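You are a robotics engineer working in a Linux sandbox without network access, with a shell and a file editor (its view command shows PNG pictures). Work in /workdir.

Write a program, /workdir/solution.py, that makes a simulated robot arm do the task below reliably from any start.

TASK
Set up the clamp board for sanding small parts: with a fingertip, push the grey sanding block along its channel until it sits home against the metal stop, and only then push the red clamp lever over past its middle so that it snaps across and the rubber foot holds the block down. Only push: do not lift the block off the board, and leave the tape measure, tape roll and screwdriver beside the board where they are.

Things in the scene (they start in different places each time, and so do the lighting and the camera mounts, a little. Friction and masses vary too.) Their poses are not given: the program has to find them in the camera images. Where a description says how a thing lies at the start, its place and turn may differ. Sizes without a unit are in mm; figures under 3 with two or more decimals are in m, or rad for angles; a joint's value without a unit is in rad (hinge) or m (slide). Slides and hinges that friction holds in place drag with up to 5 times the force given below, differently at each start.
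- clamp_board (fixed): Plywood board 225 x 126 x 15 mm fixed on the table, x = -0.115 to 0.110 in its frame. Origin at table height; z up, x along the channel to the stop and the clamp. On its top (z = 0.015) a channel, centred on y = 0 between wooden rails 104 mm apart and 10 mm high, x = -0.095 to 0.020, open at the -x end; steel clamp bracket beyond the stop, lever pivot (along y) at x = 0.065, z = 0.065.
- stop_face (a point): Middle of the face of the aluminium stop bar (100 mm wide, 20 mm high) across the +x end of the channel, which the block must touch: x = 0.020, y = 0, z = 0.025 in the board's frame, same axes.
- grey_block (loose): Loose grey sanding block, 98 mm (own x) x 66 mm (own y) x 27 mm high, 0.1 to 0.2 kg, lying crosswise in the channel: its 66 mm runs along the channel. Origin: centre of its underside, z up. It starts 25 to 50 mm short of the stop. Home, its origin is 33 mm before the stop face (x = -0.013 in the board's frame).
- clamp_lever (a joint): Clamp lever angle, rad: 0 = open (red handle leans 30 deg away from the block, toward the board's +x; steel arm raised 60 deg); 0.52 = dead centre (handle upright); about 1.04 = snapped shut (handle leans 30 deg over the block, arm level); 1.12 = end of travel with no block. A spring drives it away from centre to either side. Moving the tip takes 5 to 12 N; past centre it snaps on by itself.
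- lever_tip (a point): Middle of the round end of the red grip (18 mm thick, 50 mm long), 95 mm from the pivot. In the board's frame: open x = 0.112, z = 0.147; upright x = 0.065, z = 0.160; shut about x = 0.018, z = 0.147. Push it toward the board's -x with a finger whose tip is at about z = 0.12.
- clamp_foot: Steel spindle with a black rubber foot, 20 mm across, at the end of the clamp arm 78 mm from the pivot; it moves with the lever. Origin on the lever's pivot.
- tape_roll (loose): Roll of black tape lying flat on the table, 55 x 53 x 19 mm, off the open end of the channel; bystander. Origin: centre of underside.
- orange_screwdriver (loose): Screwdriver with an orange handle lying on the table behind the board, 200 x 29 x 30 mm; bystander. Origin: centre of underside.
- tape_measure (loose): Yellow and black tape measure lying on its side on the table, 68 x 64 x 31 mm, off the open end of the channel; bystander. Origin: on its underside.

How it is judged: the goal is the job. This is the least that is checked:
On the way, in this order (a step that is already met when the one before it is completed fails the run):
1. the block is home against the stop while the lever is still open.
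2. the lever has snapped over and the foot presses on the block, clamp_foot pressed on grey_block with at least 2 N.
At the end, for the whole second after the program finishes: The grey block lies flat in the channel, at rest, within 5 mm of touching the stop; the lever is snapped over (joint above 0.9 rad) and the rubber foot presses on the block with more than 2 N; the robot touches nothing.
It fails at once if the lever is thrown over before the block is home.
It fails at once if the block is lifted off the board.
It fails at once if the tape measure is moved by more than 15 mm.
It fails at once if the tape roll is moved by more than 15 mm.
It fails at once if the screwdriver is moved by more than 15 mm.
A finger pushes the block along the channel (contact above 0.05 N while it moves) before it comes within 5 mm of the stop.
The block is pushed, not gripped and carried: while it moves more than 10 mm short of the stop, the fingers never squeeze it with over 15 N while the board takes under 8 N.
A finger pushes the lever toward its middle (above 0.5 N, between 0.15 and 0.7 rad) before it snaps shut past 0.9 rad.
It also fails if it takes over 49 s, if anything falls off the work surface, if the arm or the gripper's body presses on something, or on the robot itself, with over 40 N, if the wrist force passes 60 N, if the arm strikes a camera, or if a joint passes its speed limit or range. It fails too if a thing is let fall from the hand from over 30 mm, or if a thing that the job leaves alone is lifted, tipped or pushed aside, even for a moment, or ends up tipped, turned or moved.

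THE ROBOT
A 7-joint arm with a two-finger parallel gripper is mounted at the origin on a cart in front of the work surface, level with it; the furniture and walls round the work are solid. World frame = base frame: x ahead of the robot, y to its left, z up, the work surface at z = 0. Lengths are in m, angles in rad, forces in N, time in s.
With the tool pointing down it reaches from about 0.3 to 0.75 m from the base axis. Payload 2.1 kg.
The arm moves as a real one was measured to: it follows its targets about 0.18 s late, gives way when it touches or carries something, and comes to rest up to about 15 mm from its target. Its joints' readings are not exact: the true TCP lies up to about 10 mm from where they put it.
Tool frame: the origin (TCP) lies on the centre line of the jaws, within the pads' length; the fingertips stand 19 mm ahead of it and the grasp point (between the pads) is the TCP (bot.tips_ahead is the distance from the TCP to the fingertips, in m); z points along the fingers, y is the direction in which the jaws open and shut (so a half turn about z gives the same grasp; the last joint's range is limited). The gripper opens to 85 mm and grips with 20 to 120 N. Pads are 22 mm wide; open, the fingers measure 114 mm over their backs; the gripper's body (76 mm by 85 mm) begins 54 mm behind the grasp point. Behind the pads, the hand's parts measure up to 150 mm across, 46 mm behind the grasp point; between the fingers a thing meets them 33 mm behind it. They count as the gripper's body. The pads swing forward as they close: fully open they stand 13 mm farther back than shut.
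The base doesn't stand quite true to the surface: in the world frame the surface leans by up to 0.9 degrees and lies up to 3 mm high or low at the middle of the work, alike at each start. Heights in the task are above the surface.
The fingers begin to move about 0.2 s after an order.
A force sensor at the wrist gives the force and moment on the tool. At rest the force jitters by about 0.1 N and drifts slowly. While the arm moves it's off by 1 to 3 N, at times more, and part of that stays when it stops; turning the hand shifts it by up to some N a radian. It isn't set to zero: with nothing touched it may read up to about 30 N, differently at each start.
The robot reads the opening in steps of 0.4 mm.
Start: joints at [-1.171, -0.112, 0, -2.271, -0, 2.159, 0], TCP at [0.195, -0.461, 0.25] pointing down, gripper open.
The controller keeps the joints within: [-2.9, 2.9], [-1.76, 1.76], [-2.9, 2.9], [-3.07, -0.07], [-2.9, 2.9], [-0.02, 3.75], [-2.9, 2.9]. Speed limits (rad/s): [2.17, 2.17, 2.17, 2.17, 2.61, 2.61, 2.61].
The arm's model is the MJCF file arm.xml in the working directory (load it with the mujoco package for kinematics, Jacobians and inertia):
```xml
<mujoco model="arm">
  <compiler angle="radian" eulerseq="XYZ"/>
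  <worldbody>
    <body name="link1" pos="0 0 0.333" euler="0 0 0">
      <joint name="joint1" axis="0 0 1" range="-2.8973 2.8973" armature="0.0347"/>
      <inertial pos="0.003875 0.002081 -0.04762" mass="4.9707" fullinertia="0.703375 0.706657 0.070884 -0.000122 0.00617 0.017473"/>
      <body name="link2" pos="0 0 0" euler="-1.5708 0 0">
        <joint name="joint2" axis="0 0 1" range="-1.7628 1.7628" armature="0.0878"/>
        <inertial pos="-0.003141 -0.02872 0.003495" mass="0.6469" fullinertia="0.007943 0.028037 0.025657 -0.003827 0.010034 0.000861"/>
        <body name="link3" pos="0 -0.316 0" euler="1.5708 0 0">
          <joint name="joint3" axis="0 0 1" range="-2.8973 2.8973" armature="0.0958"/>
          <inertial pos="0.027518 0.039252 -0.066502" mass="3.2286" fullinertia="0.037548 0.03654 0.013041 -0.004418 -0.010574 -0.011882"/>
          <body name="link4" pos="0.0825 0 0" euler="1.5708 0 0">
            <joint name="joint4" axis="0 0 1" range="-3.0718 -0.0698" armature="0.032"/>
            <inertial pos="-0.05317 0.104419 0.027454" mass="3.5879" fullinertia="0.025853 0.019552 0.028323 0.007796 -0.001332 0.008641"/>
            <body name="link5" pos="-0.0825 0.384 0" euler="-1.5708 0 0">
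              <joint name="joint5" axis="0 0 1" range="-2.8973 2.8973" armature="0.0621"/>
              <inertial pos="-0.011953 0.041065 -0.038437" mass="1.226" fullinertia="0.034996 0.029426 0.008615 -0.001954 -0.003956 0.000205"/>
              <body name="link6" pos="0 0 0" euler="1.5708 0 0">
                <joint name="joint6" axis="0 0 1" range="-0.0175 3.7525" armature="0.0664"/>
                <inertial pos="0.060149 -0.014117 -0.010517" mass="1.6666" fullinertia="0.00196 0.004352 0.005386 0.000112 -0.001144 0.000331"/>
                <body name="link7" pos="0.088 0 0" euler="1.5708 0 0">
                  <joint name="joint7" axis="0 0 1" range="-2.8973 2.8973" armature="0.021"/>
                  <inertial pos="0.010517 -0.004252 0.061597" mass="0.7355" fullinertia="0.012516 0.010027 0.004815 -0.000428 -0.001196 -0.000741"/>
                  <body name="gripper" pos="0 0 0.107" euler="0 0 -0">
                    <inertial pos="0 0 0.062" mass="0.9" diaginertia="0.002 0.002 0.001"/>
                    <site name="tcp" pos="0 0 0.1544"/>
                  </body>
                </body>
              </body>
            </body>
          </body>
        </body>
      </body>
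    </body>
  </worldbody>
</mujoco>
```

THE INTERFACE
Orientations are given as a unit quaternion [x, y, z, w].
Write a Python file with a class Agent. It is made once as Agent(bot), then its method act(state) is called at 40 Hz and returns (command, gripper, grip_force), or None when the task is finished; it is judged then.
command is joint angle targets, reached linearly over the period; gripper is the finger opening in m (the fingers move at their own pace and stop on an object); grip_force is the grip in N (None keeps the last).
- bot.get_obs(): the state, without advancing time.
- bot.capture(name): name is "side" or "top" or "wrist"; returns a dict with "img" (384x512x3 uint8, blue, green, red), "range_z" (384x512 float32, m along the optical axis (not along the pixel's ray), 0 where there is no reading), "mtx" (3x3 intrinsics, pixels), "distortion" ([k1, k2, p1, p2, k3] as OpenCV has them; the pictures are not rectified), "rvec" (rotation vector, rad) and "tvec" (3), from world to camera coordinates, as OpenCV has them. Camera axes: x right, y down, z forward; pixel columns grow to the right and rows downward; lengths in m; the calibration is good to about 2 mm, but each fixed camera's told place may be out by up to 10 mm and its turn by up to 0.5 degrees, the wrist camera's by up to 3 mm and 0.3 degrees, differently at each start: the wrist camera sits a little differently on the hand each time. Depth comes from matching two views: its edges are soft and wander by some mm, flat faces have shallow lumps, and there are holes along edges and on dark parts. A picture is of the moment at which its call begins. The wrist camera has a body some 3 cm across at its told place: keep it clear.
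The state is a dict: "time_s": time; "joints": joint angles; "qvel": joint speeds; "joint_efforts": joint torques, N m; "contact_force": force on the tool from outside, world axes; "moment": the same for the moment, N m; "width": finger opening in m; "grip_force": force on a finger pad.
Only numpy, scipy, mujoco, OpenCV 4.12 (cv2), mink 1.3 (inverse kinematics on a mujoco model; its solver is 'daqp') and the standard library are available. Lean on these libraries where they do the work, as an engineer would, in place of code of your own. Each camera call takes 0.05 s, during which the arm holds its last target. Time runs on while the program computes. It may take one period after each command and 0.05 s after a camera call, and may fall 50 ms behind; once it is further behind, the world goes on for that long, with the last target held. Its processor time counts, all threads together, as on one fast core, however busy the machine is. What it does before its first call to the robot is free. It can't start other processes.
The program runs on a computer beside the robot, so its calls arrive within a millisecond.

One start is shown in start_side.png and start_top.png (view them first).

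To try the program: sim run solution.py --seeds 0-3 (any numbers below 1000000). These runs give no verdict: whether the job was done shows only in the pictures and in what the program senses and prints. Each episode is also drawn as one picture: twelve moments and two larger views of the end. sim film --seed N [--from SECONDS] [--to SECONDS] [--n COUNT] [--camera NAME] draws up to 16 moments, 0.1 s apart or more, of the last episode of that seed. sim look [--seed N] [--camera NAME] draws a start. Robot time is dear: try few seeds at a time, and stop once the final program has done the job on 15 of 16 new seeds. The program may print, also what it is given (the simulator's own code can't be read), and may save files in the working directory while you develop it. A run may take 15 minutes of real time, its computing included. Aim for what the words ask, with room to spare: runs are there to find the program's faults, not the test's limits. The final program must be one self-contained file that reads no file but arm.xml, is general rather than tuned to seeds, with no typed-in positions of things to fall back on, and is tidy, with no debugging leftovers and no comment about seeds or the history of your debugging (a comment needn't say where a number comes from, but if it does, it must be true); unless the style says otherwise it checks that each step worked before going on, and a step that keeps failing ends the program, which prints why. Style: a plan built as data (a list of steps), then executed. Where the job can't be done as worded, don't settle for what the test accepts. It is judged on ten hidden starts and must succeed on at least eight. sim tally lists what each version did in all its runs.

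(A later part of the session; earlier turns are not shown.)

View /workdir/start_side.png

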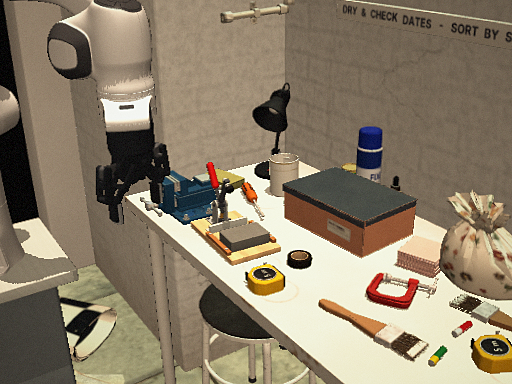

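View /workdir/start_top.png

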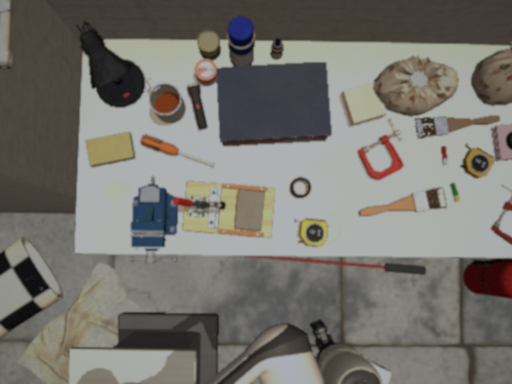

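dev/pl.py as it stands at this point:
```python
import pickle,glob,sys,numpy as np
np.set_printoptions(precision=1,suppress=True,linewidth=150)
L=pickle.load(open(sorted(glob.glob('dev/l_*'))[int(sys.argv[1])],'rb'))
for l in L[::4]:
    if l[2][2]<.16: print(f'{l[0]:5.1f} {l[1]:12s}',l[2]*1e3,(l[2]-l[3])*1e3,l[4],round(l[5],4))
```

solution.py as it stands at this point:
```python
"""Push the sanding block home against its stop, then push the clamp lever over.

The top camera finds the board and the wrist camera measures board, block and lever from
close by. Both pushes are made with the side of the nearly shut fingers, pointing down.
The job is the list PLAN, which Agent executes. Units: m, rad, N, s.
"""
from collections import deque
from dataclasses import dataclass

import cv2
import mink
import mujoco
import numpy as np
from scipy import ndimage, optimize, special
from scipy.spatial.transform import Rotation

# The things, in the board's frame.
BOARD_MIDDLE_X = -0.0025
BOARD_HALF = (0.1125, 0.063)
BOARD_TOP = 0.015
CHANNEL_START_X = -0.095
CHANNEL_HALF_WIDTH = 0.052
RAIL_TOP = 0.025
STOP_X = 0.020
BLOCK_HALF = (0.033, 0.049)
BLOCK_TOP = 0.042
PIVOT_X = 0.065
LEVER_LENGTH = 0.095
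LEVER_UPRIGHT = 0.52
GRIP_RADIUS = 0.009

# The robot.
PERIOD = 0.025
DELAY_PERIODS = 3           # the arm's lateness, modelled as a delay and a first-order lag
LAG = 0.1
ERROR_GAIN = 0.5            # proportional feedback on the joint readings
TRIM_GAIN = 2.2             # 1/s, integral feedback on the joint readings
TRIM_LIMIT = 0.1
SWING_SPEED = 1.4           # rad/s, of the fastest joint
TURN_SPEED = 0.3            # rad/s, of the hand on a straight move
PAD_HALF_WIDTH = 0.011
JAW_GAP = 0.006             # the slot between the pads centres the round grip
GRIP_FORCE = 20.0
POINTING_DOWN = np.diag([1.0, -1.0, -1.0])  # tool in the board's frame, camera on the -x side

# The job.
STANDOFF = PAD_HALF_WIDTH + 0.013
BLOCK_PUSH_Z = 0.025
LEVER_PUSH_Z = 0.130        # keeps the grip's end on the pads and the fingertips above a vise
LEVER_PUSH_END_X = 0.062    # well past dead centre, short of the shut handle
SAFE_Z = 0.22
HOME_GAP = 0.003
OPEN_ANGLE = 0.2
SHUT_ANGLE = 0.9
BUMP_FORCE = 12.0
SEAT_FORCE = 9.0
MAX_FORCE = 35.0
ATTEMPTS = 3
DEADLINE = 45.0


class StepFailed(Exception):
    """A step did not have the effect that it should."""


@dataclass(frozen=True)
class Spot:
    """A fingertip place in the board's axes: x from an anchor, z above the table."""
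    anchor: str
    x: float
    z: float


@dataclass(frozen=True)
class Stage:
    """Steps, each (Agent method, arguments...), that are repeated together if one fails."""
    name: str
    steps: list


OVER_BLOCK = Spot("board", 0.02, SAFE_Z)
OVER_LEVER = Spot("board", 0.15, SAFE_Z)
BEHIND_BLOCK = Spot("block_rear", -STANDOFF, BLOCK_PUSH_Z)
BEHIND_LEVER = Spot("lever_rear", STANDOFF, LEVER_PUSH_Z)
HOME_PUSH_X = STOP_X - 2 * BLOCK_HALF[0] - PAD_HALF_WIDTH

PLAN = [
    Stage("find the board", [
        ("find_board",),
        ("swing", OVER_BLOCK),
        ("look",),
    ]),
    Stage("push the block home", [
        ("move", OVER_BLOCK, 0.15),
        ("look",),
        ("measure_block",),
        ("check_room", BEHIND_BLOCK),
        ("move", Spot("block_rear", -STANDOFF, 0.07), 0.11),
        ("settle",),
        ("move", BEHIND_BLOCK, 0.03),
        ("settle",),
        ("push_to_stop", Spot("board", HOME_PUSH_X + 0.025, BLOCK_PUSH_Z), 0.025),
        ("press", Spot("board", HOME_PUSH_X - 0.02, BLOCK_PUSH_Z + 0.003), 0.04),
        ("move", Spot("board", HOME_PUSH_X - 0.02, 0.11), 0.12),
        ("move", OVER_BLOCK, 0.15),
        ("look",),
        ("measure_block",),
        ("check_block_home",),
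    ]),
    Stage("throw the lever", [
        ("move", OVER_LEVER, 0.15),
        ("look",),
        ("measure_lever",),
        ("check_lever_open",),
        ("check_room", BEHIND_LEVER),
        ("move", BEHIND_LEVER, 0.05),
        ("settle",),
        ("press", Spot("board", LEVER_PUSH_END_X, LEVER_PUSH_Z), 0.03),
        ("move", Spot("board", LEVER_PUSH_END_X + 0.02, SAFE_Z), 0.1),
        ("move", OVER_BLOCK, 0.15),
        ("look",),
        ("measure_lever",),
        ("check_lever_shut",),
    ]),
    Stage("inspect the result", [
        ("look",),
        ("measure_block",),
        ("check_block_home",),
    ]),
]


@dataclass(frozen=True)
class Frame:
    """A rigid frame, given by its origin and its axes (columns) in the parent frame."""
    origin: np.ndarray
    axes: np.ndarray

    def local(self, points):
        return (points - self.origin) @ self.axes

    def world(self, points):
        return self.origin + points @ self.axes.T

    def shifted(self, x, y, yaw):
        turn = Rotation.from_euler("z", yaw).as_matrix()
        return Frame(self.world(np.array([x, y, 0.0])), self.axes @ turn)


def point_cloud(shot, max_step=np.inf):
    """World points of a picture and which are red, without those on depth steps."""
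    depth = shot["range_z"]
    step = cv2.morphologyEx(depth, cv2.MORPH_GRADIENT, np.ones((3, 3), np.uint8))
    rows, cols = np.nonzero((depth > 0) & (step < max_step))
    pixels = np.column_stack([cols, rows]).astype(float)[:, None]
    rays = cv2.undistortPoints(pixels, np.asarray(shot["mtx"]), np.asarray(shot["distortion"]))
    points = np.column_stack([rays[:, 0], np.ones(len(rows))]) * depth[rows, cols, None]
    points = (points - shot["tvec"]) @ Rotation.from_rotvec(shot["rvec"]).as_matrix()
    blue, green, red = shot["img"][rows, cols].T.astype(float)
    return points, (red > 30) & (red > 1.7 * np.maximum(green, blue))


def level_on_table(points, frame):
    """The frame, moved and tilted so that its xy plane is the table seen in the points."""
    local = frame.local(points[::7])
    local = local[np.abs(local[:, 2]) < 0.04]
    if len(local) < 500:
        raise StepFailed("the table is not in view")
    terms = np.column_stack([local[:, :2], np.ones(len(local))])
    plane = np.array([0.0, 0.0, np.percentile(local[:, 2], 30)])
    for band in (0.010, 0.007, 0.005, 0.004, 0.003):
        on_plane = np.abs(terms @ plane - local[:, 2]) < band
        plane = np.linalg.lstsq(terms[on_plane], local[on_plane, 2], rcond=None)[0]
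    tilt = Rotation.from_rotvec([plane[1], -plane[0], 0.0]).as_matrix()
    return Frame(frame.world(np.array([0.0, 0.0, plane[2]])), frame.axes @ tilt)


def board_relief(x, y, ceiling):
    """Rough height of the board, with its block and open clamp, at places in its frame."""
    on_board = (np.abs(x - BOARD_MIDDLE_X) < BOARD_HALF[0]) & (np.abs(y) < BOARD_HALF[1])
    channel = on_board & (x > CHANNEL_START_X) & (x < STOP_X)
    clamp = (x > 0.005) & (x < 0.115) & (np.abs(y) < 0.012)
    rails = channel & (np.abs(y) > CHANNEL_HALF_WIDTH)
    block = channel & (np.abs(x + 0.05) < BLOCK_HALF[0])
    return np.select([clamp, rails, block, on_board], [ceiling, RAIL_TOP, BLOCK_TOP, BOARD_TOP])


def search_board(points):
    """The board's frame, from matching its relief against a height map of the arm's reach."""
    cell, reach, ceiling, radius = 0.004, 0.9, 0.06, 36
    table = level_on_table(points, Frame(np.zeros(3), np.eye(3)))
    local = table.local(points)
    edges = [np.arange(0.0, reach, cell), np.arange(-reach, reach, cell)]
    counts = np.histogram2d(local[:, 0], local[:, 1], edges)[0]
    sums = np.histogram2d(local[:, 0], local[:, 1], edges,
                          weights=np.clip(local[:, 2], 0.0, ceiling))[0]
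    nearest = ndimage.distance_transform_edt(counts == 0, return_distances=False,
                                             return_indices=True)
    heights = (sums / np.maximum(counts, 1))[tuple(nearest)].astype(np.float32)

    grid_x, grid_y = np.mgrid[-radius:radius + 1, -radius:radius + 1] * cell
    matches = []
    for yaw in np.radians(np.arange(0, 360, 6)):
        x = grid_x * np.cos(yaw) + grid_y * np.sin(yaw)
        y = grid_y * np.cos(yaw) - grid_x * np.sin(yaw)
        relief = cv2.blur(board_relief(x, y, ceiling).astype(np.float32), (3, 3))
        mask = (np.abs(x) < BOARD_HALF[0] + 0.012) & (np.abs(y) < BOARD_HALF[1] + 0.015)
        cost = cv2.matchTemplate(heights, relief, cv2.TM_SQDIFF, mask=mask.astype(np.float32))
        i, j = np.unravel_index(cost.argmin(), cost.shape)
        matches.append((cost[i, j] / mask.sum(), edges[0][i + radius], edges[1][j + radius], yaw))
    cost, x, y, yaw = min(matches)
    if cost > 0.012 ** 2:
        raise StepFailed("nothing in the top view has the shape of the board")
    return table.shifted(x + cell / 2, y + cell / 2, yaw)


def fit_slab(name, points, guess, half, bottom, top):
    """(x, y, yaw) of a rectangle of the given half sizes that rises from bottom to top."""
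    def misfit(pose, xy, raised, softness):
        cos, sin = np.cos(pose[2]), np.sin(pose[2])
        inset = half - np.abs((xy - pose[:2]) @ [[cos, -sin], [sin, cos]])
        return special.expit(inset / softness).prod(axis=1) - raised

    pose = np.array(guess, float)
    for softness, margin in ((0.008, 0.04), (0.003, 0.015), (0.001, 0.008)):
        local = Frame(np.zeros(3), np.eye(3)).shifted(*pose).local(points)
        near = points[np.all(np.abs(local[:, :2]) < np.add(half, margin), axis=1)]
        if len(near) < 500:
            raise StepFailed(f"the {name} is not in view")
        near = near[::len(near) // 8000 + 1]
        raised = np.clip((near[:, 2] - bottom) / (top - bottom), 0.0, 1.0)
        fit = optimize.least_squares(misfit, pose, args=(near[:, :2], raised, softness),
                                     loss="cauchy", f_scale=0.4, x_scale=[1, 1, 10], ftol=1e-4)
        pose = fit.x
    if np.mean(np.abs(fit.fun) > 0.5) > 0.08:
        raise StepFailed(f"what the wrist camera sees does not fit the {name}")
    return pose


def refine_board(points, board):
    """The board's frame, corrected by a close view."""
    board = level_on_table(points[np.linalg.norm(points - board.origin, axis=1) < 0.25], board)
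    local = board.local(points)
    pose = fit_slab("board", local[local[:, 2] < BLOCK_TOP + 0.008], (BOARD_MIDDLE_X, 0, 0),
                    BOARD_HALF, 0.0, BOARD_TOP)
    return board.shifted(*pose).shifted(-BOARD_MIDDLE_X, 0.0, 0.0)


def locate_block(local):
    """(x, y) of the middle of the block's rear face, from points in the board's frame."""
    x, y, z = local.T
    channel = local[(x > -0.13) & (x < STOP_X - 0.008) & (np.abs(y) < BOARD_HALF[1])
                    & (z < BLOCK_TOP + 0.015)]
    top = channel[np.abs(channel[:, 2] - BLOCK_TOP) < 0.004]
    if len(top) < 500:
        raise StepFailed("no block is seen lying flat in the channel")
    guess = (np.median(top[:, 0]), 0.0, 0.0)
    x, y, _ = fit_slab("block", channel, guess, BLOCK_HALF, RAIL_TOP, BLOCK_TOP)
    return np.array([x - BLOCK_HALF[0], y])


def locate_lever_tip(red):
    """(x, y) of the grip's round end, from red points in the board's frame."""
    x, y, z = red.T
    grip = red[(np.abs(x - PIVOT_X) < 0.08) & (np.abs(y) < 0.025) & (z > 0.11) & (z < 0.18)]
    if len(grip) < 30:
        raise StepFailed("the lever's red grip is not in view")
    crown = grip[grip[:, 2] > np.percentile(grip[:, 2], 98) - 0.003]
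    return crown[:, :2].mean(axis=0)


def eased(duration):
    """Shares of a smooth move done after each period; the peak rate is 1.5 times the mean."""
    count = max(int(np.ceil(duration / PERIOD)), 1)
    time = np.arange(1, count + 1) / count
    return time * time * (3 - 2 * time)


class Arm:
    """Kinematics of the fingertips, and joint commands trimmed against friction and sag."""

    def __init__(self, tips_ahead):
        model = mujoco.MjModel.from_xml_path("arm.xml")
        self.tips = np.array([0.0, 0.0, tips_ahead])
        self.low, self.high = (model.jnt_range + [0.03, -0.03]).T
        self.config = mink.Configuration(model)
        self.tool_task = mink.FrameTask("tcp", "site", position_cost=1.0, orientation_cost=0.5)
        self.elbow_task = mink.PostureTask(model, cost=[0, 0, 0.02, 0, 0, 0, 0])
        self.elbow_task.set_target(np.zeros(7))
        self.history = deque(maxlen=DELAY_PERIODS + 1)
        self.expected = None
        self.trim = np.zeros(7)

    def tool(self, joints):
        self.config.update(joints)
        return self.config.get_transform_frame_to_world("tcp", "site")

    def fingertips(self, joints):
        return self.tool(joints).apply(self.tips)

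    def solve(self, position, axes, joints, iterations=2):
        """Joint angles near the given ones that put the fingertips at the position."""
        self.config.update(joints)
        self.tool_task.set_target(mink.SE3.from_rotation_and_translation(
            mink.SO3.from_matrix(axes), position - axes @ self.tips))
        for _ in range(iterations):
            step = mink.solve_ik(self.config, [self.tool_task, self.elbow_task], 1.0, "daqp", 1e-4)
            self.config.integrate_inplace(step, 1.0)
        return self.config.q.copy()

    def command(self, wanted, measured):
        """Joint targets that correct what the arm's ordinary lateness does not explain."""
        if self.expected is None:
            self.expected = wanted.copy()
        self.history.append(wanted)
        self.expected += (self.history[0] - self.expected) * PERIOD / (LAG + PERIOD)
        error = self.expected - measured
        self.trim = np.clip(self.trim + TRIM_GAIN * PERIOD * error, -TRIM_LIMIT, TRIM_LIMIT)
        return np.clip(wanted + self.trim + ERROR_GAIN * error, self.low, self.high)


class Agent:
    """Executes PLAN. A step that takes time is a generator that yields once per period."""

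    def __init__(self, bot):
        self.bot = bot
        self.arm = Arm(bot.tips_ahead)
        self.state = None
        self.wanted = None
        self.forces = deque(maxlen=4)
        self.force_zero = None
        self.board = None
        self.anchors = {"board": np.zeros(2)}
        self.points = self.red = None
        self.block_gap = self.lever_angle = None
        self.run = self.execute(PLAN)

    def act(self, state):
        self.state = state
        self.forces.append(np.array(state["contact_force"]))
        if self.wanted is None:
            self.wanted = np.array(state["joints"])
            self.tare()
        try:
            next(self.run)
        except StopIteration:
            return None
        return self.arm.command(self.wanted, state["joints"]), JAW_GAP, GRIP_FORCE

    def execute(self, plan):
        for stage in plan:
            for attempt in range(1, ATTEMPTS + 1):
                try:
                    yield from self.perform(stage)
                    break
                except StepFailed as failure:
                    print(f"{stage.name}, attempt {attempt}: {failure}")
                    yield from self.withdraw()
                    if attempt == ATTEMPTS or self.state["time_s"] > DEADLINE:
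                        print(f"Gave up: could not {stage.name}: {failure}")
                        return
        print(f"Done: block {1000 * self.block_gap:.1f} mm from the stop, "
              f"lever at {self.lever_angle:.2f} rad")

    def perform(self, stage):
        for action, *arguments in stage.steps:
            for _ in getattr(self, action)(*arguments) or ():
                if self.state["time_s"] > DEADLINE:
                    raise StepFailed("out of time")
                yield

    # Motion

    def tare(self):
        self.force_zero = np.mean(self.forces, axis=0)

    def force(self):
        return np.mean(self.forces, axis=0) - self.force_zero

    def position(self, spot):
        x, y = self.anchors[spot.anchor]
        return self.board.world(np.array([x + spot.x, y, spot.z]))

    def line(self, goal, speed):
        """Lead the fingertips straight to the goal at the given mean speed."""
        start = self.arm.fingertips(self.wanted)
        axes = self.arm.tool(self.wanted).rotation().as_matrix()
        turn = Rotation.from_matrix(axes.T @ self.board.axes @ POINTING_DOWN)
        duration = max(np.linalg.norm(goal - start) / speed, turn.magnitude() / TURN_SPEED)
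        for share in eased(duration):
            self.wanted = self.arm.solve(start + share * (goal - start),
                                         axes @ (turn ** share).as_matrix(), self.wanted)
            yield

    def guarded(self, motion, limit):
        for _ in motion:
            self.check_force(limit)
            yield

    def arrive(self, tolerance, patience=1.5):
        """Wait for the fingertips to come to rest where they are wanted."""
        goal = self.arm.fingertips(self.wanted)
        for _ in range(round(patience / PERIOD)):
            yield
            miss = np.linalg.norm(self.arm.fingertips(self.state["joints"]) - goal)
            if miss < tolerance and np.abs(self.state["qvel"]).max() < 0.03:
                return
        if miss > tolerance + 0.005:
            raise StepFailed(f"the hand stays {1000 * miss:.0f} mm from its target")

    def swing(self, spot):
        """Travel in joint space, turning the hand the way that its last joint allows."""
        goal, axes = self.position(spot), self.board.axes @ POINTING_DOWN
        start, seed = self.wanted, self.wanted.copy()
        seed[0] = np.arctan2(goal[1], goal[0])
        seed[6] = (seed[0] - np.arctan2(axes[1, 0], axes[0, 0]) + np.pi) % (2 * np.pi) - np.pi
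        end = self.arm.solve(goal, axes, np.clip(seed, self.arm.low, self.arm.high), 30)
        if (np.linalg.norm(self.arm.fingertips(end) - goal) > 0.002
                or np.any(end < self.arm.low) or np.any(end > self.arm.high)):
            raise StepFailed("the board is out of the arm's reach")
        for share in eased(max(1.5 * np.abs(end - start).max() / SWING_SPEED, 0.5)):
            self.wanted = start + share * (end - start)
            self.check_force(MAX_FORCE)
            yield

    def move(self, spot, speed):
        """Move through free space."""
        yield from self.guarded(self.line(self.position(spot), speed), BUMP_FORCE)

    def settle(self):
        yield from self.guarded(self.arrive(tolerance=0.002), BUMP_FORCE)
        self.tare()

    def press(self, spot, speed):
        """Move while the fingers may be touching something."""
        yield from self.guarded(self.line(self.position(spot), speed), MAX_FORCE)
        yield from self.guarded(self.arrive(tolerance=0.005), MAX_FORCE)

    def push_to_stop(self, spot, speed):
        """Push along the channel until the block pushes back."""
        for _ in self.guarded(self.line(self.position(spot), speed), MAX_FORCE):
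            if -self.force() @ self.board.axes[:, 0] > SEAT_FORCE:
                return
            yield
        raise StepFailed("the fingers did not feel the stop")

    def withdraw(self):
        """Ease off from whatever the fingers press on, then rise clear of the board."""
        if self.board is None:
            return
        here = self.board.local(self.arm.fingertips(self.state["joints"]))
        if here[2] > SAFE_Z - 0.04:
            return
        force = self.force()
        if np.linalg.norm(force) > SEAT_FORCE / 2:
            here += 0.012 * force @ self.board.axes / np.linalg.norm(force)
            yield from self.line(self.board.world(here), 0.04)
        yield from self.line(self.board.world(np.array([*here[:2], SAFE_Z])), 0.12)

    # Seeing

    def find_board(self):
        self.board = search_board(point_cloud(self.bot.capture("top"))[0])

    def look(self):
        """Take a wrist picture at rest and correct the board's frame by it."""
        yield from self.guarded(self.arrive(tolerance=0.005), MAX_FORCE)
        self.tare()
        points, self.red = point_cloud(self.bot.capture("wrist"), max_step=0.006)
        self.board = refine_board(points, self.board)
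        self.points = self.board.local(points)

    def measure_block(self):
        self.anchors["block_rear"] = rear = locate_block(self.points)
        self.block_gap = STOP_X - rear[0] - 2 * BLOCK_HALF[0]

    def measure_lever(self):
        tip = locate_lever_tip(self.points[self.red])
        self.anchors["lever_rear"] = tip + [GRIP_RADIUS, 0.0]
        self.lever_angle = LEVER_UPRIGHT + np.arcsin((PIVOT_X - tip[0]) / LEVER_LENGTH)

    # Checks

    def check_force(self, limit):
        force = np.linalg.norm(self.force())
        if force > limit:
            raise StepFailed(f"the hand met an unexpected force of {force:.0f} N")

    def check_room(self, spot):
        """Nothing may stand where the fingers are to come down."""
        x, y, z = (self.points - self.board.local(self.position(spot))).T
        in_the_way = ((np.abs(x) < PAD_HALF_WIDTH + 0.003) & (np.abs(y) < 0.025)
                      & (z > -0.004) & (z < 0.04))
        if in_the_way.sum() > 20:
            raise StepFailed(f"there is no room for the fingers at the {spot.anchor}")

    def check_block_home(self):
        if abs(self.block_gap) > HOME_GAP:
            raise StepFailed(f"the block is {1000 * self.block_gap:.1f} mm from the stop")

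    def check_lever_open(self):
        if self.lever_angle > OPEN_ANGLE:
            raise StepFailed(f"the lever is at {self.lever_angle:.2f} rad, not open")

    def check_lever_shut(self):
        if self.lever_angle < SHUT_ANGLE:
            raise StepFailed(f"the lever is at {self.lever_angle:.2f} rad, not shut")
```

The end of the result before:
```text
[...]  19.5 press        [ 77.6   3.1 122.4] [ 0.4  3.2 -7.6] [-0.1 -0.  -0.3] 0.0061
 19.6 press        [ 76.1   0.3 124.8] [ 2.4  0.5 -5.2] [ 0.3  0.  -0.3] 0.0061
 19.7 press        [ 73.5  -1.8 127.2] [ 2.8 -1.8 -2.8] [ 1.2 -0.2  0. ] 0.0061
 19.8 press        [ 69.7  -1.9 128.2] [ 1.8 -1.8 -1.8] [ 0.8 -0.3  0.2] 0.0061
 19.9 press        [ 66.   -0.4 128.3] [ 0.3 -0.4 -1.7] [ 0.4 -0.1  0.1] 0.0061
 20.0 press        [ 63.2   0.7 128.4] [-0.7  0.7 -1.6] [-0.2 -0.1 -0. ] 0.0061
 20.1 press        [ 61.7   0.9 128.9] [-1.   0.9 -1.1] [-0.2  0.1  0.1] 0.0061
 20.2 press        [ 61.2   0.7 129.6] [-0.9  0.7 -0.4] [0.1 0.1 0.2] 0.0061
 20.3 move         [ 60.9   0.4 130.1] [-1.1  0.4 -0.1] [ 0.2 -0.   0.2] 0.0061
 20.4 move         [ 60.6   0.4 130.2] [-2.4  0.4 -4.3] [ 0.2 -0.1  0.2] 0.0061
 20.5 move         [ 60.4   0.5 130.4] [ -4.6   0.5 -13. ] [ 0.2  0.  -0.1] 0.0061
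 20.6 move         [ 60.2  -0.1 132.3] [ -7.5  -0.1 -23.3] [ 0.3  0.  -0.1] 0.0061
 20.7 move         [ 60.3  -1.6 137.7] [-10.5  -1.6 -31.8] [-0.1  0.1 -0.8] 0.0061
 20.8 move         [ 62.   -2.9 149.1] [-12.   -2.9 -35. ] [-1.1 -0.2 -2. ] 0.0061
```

```bash
cd /workdir; python - <<'E'
s=open('solution.py').read()
def r(a,b):
    global s
    assert s.count(a)==1,a
    s=s.replace(a,b)
r("BLOCK_PUSH_Z = 0.025\n","BLOCK_PUSH_Z = 0.029\nBLOCK_PUSH_END_Z = 0.025    # the push slopes down so that friction cannot raise the block\n")
r("HOME_PUSH_X + 0.025, BLOCK_PUSH_Z)","HOME_PUSH_X + 0.025, BLOCK_PUSH_END_Z)")
r("BLOCK_PUSH_Z + 0.003), 0.04","BLOCK_PUSH_END_Z), 0.05")
r("SEAT_FORCE = 9.0","SEAT_FORCE = 6.0")
r("SEAT_FORCE / 2","SEAT_FORCE")
r("tolerance=0.002","tolerance=0.003")
r("so that friction cannot raise the block","so that friction holds the block down")
open('solution.py','w').write(s)
E
cat solution.py dev/log.py > dev/logged.py
cat dev/logged.py - > dev/fault.py <<'E'
_p=Agent.push_to_stop;_r=Agent.press;n=[0,0]
def pts(s,spot,v):
    n[0]+=1
    if n[0]==1: yield from s.line(s.position(Spot('board',HOME_PUSH_X-.008,.027)),v)
    else: yield from _p(s,spot,v)
def pr(s,spot,v):
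    if spot.x==LEVER_PUSH_END_X:
        n[1]+=1
        if n[1]==1:
            yield from s.guarded(s.line(s.position(spot),v),6);return
    yield from _r(s,spot,v)
Agent.push_to_stop=pts;Agent.press=pr
E
sim run dev/logged.py --seeds 0; python dev/pl.py -1 | grep -E 'push_to|press' | head -48; sim run dev/fault.py --seeds 6
python - <<'E'
import pickle,glob,numpy as np
src=open('solution.py').read().replace("    cost, x, y, yaw = min(matches)\n","    cost, x, y, yaw = min(matches);print(cost**.5,min(m[0] for m in matches if np.cos(m[3]-yaw)<.8)**.5)\n")
import types,sys;M=types.ModuleType('M');sys.modules['M']=M;exec(src,M.__dict__)
for f in sorted(glob.glob('dev/d_*')): M.search_board(M.point_cloud(pickle.load(open(f,'rb'))['top'])[0])
E
```

```text
seed 0: ran (21.52 s, 0.25 s of it while the program computed)
  peaks (forces smoothed over 0.04 s; joint_speed as a share of its limit): {'wrist_N': 15.14, 'joint_speed': 0.53}
  printed:
      0.0 find_board   [-233.7  277.8  216.9] pk 0
      0.0 swing        [ 15.2   2.1 218.5] pk 9.0
      2.2 look         [ 36.7  -7.  223. ] pk 9.2
      2.5 move         [ 32.1  -5.8 223.1] pk 0.8
      2.8 look         [ 19.3  -1.7 220.6] pk 1.7
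        measure_block 0.0293 None {'board': array([0., 0.]), 'block_rear': array([-0.0753,  0.0011])}
      3.6 move         [-97.    2.2  70.5] pk 1.5
      5.4 settle       [-100.4    0.9   68. ] pk 0.5
      5.6 move         [-99.7   0.1  30.1] pk 0.8
      7.0 settle       [-99.6   0.3  28.7] pk 0.6
      7.0 push_to_stop [-54.7  -0.7  26.4] pk 6.0
      9.1 press        [-72.9   1.7  24.7] pk 9.6
     10.4 move         [-77.   -3.2 104.8] pk 2.0
     11.1 move         [ 17.1   1.9 219.2] pk 2.9
     12.1 look         [ 22.3   3.  221.6] pk 0.9
        measure_block -0.0004 None {'board': array([0., 0.]), 'block_rear': array([-0.0456,  0.0031])}
     12.3 move         [145.9   1.9 221.7] pk 2.9
     13.2 look         [147.9   5.1 218.7] pk 0.8
        measure_lever -0.0004 0.009820268024377965 {'board': array([0., 0.]), 'block_rear': array([-0.0456,  0.0031]), 'lever_rear': array([ 0.1204, -0.0006])}
     13.6 move         [145.3  -0.4 131.2] pk 0.9
     15.4 settle       [144.9  -0.5 129.9] pk 0.6
     15.4 press        [ 60.2  -0.2 128.8] pk 15.7
     18.2 move         [ 80.2   0.9 217.9] pk 1.6
     19.1 move         [ 48.7   3.6 222.9] pk 2.3
     19.6 look         [ 26.2  -4.7 220.5] pk 2.8
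        measure_lever -0.0004 1.0518568482135358 {'board': array([0., 0.]), 'block_rear': array([-0.0456,  0.0031]), 'lever_rear': array([ 0.0258, -0.0008])}
     20.1 look         [ 26.   -4.8 220.7] pk 0
        measure_block -0.0007 1.0518568482135358 {'board': array([0., 0.]), 'block_rear': array([-0.0453,  0.0034]), 'lever_rear': array([ 0.0258, -0.0008])}
    Done: block -0.7 mm from the stop, lever at 1.05 rad
    minz 23.7 minz lever 129.3
seed 0 drawn, picture: /workdir/pics/film_14_0.png
1 run
  7.1 push_to_stop [-99.6   0.3  28.2] [-0.4 -0.8 -0.8] [ 0.  0. -0.] 0.0061
  7.2 push_to_stop [-99.6   0.3  28. ] [-1.1 -0.8 -1. ] [0.2 0.2 0.1] 0.0061
  7.3 push_to_stop [-99.5   0.1  28. ] [-2.1 -0.9 -0.9] [ 0.2  0.1 -0. ] 0.0061
  7.4 push_to_stop [-99.1  -0.2  28. ] [-3.3 -1.2 -0.8] [ 0.1 -0.1  0.2] 0.0061
  7.5 push_to_stop [-98.3  -0.6  28. ] [-4.5 -1.6 -0.7] [0.1 0.  0. ] 0.0061
  7.6 push_to_stop [-97.2  -1.2  28. ] [-5.7 -2.1 -0.6] [ 0.2 -0.2 -0.1] 0.0061
  7.7 push_to_stop [-95.6  -1.6  27.5] [-6.8 -2.5 -0.9] [ 0.   0.1 -0.1] 0.0061
  7.8 push_to_stop [-93.7  -1.7  26.4] [-7.8 -2.6 -1.9] [0.2 0.1 0. ] 0.0061
  7.9 push_to_stop [-91.2  -1.6  24.9] [-8.5 -2.5 -3.1] [ 0.2 -0.1  0.2] 0.0061
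  8.0 push_to_stop [-87.7  -1.8  23.8] [-8.3 -2.6 -4. ] [-0.1  0.3  0. ] 0.0061
  8.1 push_to_stop [-83.6  -2.   23.9] [-7.8 -2.7 -3.7] [ 0.1 -0.1 -0.5] 0.0061
  8.2 push_to_stop [-79.6  -1.9  24.8] [-7.4 -2.5 -2.6] [-0.3  0.3 -0.2] 0.0061
  8.3 push_to_stop [-75.6  -1.5  25.8] [-7.2 -2.1 -1.3] [-0.4 -0.2 -0.1] 0.0061
  8.4 push_to_stop [-71.6  -1.2  26.4] [-6.9 -1.7 -0.5] [-0.9 -0.   0.2] 0.0061
  8.5 push_to_stop [-67.5  -0.9  26.5] [-6.5 -1.4 -0.2] [-0.4  0.2  0.3] 0.0061
  8.6 push_to_stop [-63.6  -0.9  26.4] [-6.3 -1.3 -0.1] [-0.4 -0.1 -0.1] 0.0061
  8.7 push_to_stop [-59.7  -0.9  26.3] [-5.9 -1.2 -0. ] [-1.  -0.2 -0. ] 0.0061
  8.8 push_to_stop [-55.8  -0.8  26. ] [-5.5 -1.1 -0.1] [-0.1 -0.6  0.2] 0.0061
  8.9 push_to_stop [-55.   -0.7  26.2] [-8.  -1.   0.3] [-3.1  0.  -0.6] 0.0061
  9.0 push_to_stop [-54.9  -0.7  26.2] [-10.9  -0.9   0.5] [-4.  -0.3  0. ] 0.0061
  9.1 push_to_stop [-54.7  -0.7  26.3] [-13.6  -0.9   0.8] [-5.9 -0.5 -0.1] 0.0061
  9.2 press        [-54.5  -0.7  26.6] [-12.3  -0.9   1.1] [-7.9 -0.7  0. ] 0.0061
  9.3 press        [-54.5  -0.8  27. ] [-7.6 -0.9  1.6] [-9.5 -0.7  0.1] 0.0061
  9.4 press        [-54.5  -0.8  27.3] [-1.2 -0.9  1.9] [-9.1 -0.9  0.1] 0.0061
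  9.5 press        [-54.6  -0.7  27.2] [ 6.  -0.8  2. ] [-7.8 -1.2 -0.1] 0.0061
  9.6 press        [-54.9  -0.6  27.2] [12.6 -0.6  2.1] [-5.2 -1.3 -0.1] 0.0061
  9.7 press        [-55.2   1.   26.8] [18.   1.   1.8] [-1.6 -1.1 -0. ] 0.0061
  9.8 press        [-56.7   4.4  26. ] [19.8  4.4  1. ] [ 0.5 -0.1 -0.1] 0.0061
  9.9 press        [-62.1   6.6  26.3] [14.9  6.6  1.3] [ 0.8  0.4 -0.1] 0.0061
 10.0 press        [-69.7   6.9  27.4] [7.3 6.9 2.4] [ 0.5  0.7 -0.3] 0.0061
 10.1 press        [-75.    6.   27.7] [2.  6.  2.7] [ 0.2  0.4 -0.1] 0.0061
 10.2 press        [-75.9   4.4  26.8] [1.1 4.4 1.8] [-0.   0.2 -0. ] 0.0061
 10.3 press        [-74.    2.6  25.5] [3.  2.6 0.5] [-0.1  0.4  0.2] 0.0061
 15.5 press        [144.8  -0.6 129.4] [ 0.6  0.  -0.6] [ 0.1  0.1 -0.1] 0.0061
 15.6 press        [144.7  -0.6 129.4] [ 1.3 -0.1 -0.6] [-0.2  0.2  0. ] 0.0061
 15.7 press        [144.4  -0.7 129.4] [ 2.4 -0.1 -0.6] [ 0.1 -0.1  0. ] 0.0061
 15.8 press        [143.6  -0.6 129.4] [ 3.4 -0.1 -0.6] [ 0.4 -0.1  0. ] 0.0061
 15.9 press        [141.9  -0.4 129.4] [ 4.1  0.1 -0.6] [ 0.3  0.1 -0. ] 0.0061
 16.0 press        [139.5  -0.2 129.4] [ 4.4  0.3 -0.6] [ 0.5  0.1 -0.1] 0.0061
 16.1 press        [136.7   0.1 129.4] [ 4.8  0.6 -0.6] [ 0.  -0.1  0.1] 0.0061
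 16.2 press        [133.7   0.5 129.4] [ 5.3  0.9 -0.6] [ 0.1  0.  -0.2] 0.0061
 16.3 press        [131.    0.8 129.4] [ 6.4  1.2 -0.6] [ 1.6 -0.2  0.3] 0.0061
 16.4 press        [131.3   0.7 129.4] [10.6  1.1 -0.6] [2.4 0.3 0.3] 0.0061
 16.5 press        [131.    0.8 129.4] [14.5  1.2 -0.6] [5.4 0.1 0.7] 0.0061
 16.6 press        [130.    0.6 129.6] [17.9  1.  -0.4] [7.7 0.9 3.2] 0.0061
 16.7 press        [127.7   0.4 130.6] [20.   0.7  0.6] [10.   3.4  6.4] 0.0061
 16.8 press        [123.1   0.2 133. ] [19.9  0.5  3. ] [11.2  4.7  8.9] 0.0061
 16.9 press        [116.2   0.1 136. ] [17.5  0.4  6. ] [10.6  4.  10.6] 0.0061
seed 6: ran (32.67 s, 0.29 s of it while the program computed)
  peaks (forces smoothed over 0.04 s; joint_speed as a share of its limit): {'wrist_N': 14.28, 'joint_speed': 0.54}
  printed:
      0.0 find_board   [-202.6  304.2  228.7] pk 0
      0.0 swing        [ 16.4   2.1 219.1] pk 6.0
      2.4 look         [ 33.7  -1.9 214.3] pk 5.3
      2.6 move         [ 32.4  -1.7 214.6] pk 0.4
      2.8 look         [ 1.780e+01 -1.000e-01  2.198e+02] pk 1.3
        measure_block 0.0251 None {'board': array([0., 0.]), 'block_rear': array([-0.0711,  0.0002])}
      3.2 move         [-93.2   0.9  70.4] pk 1.6
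      4.9 settle       [-96.4  -0.3  67.8] pk 1.0
      5.1 move         [-96.   -1.3  30.2] pk 1.4
      6.5 settle       [-95.9  -1.2  28.8] pk 0.5
      6.6 push_to_stop [-65.6  -1.3  26.4] pk 1.0
      7.8 press        [-75.1   3.4  28.1] pk 0.9
      8.6 move         [-79.5  -3.  104.2] pk 1.6
      9.3 move         [ 16.7   1.9 219.3] pk 2.5
     10.3 look         [ 22.   3. 222.] pk 1.9
        measure_block 0.01 None {'board': array([0., 0.]), 'block_rear': array([-0.056,  0.002])}
    push the block home, attempt 1: the block is 10.0 mm from the stop
     10.4 move         [ 22.3   3.5 221.3] pk 0
     10.5 look         [ 22.    3.8 221.1] pk 0.3
        measure_block 0.0106 None {'board': array([0., 0.]), 'block_rear': array([-0.0566,  0.002 ])}
     10.5 move         [-79.4   3.9  70.8] pk 1.6
     12.2 settle       [-82.6   2.1  67.9] pk 0.9
     12.5 move         [-81.9   1.   30.3] pk 0.9
     13.8 settle       [-81.8   1.1  28.8] pk 0.4
     13.9 push_to_stop [-52.9  -0.6  26.1] pk 5.8
     15.4 press        [-72.6   1.4  24.1] pk 10.2
     16.6 move         [-77.1  -3.1 104.9] pk 2.1
     17.3 move         [ 17.1   2.  219. ] pk 1.9
     18.3 look         [ 22.4   2.5 222.1] pk 1.2
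        measure_block -0.0008 None {'board': array([0., 0.]), 'block_rear': array([-0.0452,  0.0032])}
     18.5 move         [144.5   2.  221.9] pk 2.4
     19.5 look         [146.8   6.9 218.7] pk 0.7
        measure_lever -0.0008 0.016010293685078447 {'board': array([0., 0.]), 'block_rear': array([-0.0452,  0.0032]), 'lever_rear': array([ 0.1199, -0.0006])}
     19.8 move         [144.8  -0.7 131.2] pk 1.1
     21.6 settle       [144.3  -0.7 129.9] pk 0.5
    throw the lever, attempt 1: the hand met an unexpected force of 6 N
     24.2 move         [142.1   1.3 222.4] pk 1.5
     24.2 look         [151.9   2.4 220. ] pk 1.7
        measure_lever -0.0008 0.006755333763785898 {'board': array([0., 0.]), 'block_rear': array([-0.0452,  0.0032]), 'lever_rear': array([ 0.1206, -0.0002])}
     24.6 move         [144.5  -0.4 131.1] pk 1.2
     26.5 settle       [144.4  -0.5 129.9] pk 0.5
     26.6 press        [ 61.2  -0.2 129.6] pk 13.8
     29.4 move         [ 79.8   1.  218. ] pk 1.8
     30.3 move         [ 49.2   3.6 223.5] pk 2.6
     30.7 look         [ 25.4  -5.7 219.6] pk 3.0
        measure_lever -0.0008 1.0389690791754815 {'board': array([0., 0.]), 'block_rear': array([-0.0452,  0.0032]), 'lever_rear': array([ 0.0269, -0.0007])}
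     31.2 look         [ 25.2  -5.9 219.7] pk 0
        measure_block -0.0011 1.0389690791754815 {'board': array([0., 0.]), 'block_rear': array([-0.0449,  0.003 ]), 'lever_rear': array([ 0.0269, -0.0007])}
    Done: block -1.1 mm from the stop, lever at 1.04 rad
    minz 23.1 minz lever 127.5
seed 6 drawn, picture: /workdir/pics/film_15_6.png
1 run
0.00746306581686552 0.016398139928977734
0.007994595085026257 0.015458592635876338
0.007902041476014447 0.016074469973932665
0.007050821260795798 0.016664130052656465
0.00810932924623598 0.016120370775875806
0.008670910909282573 0.016355509207716046
```

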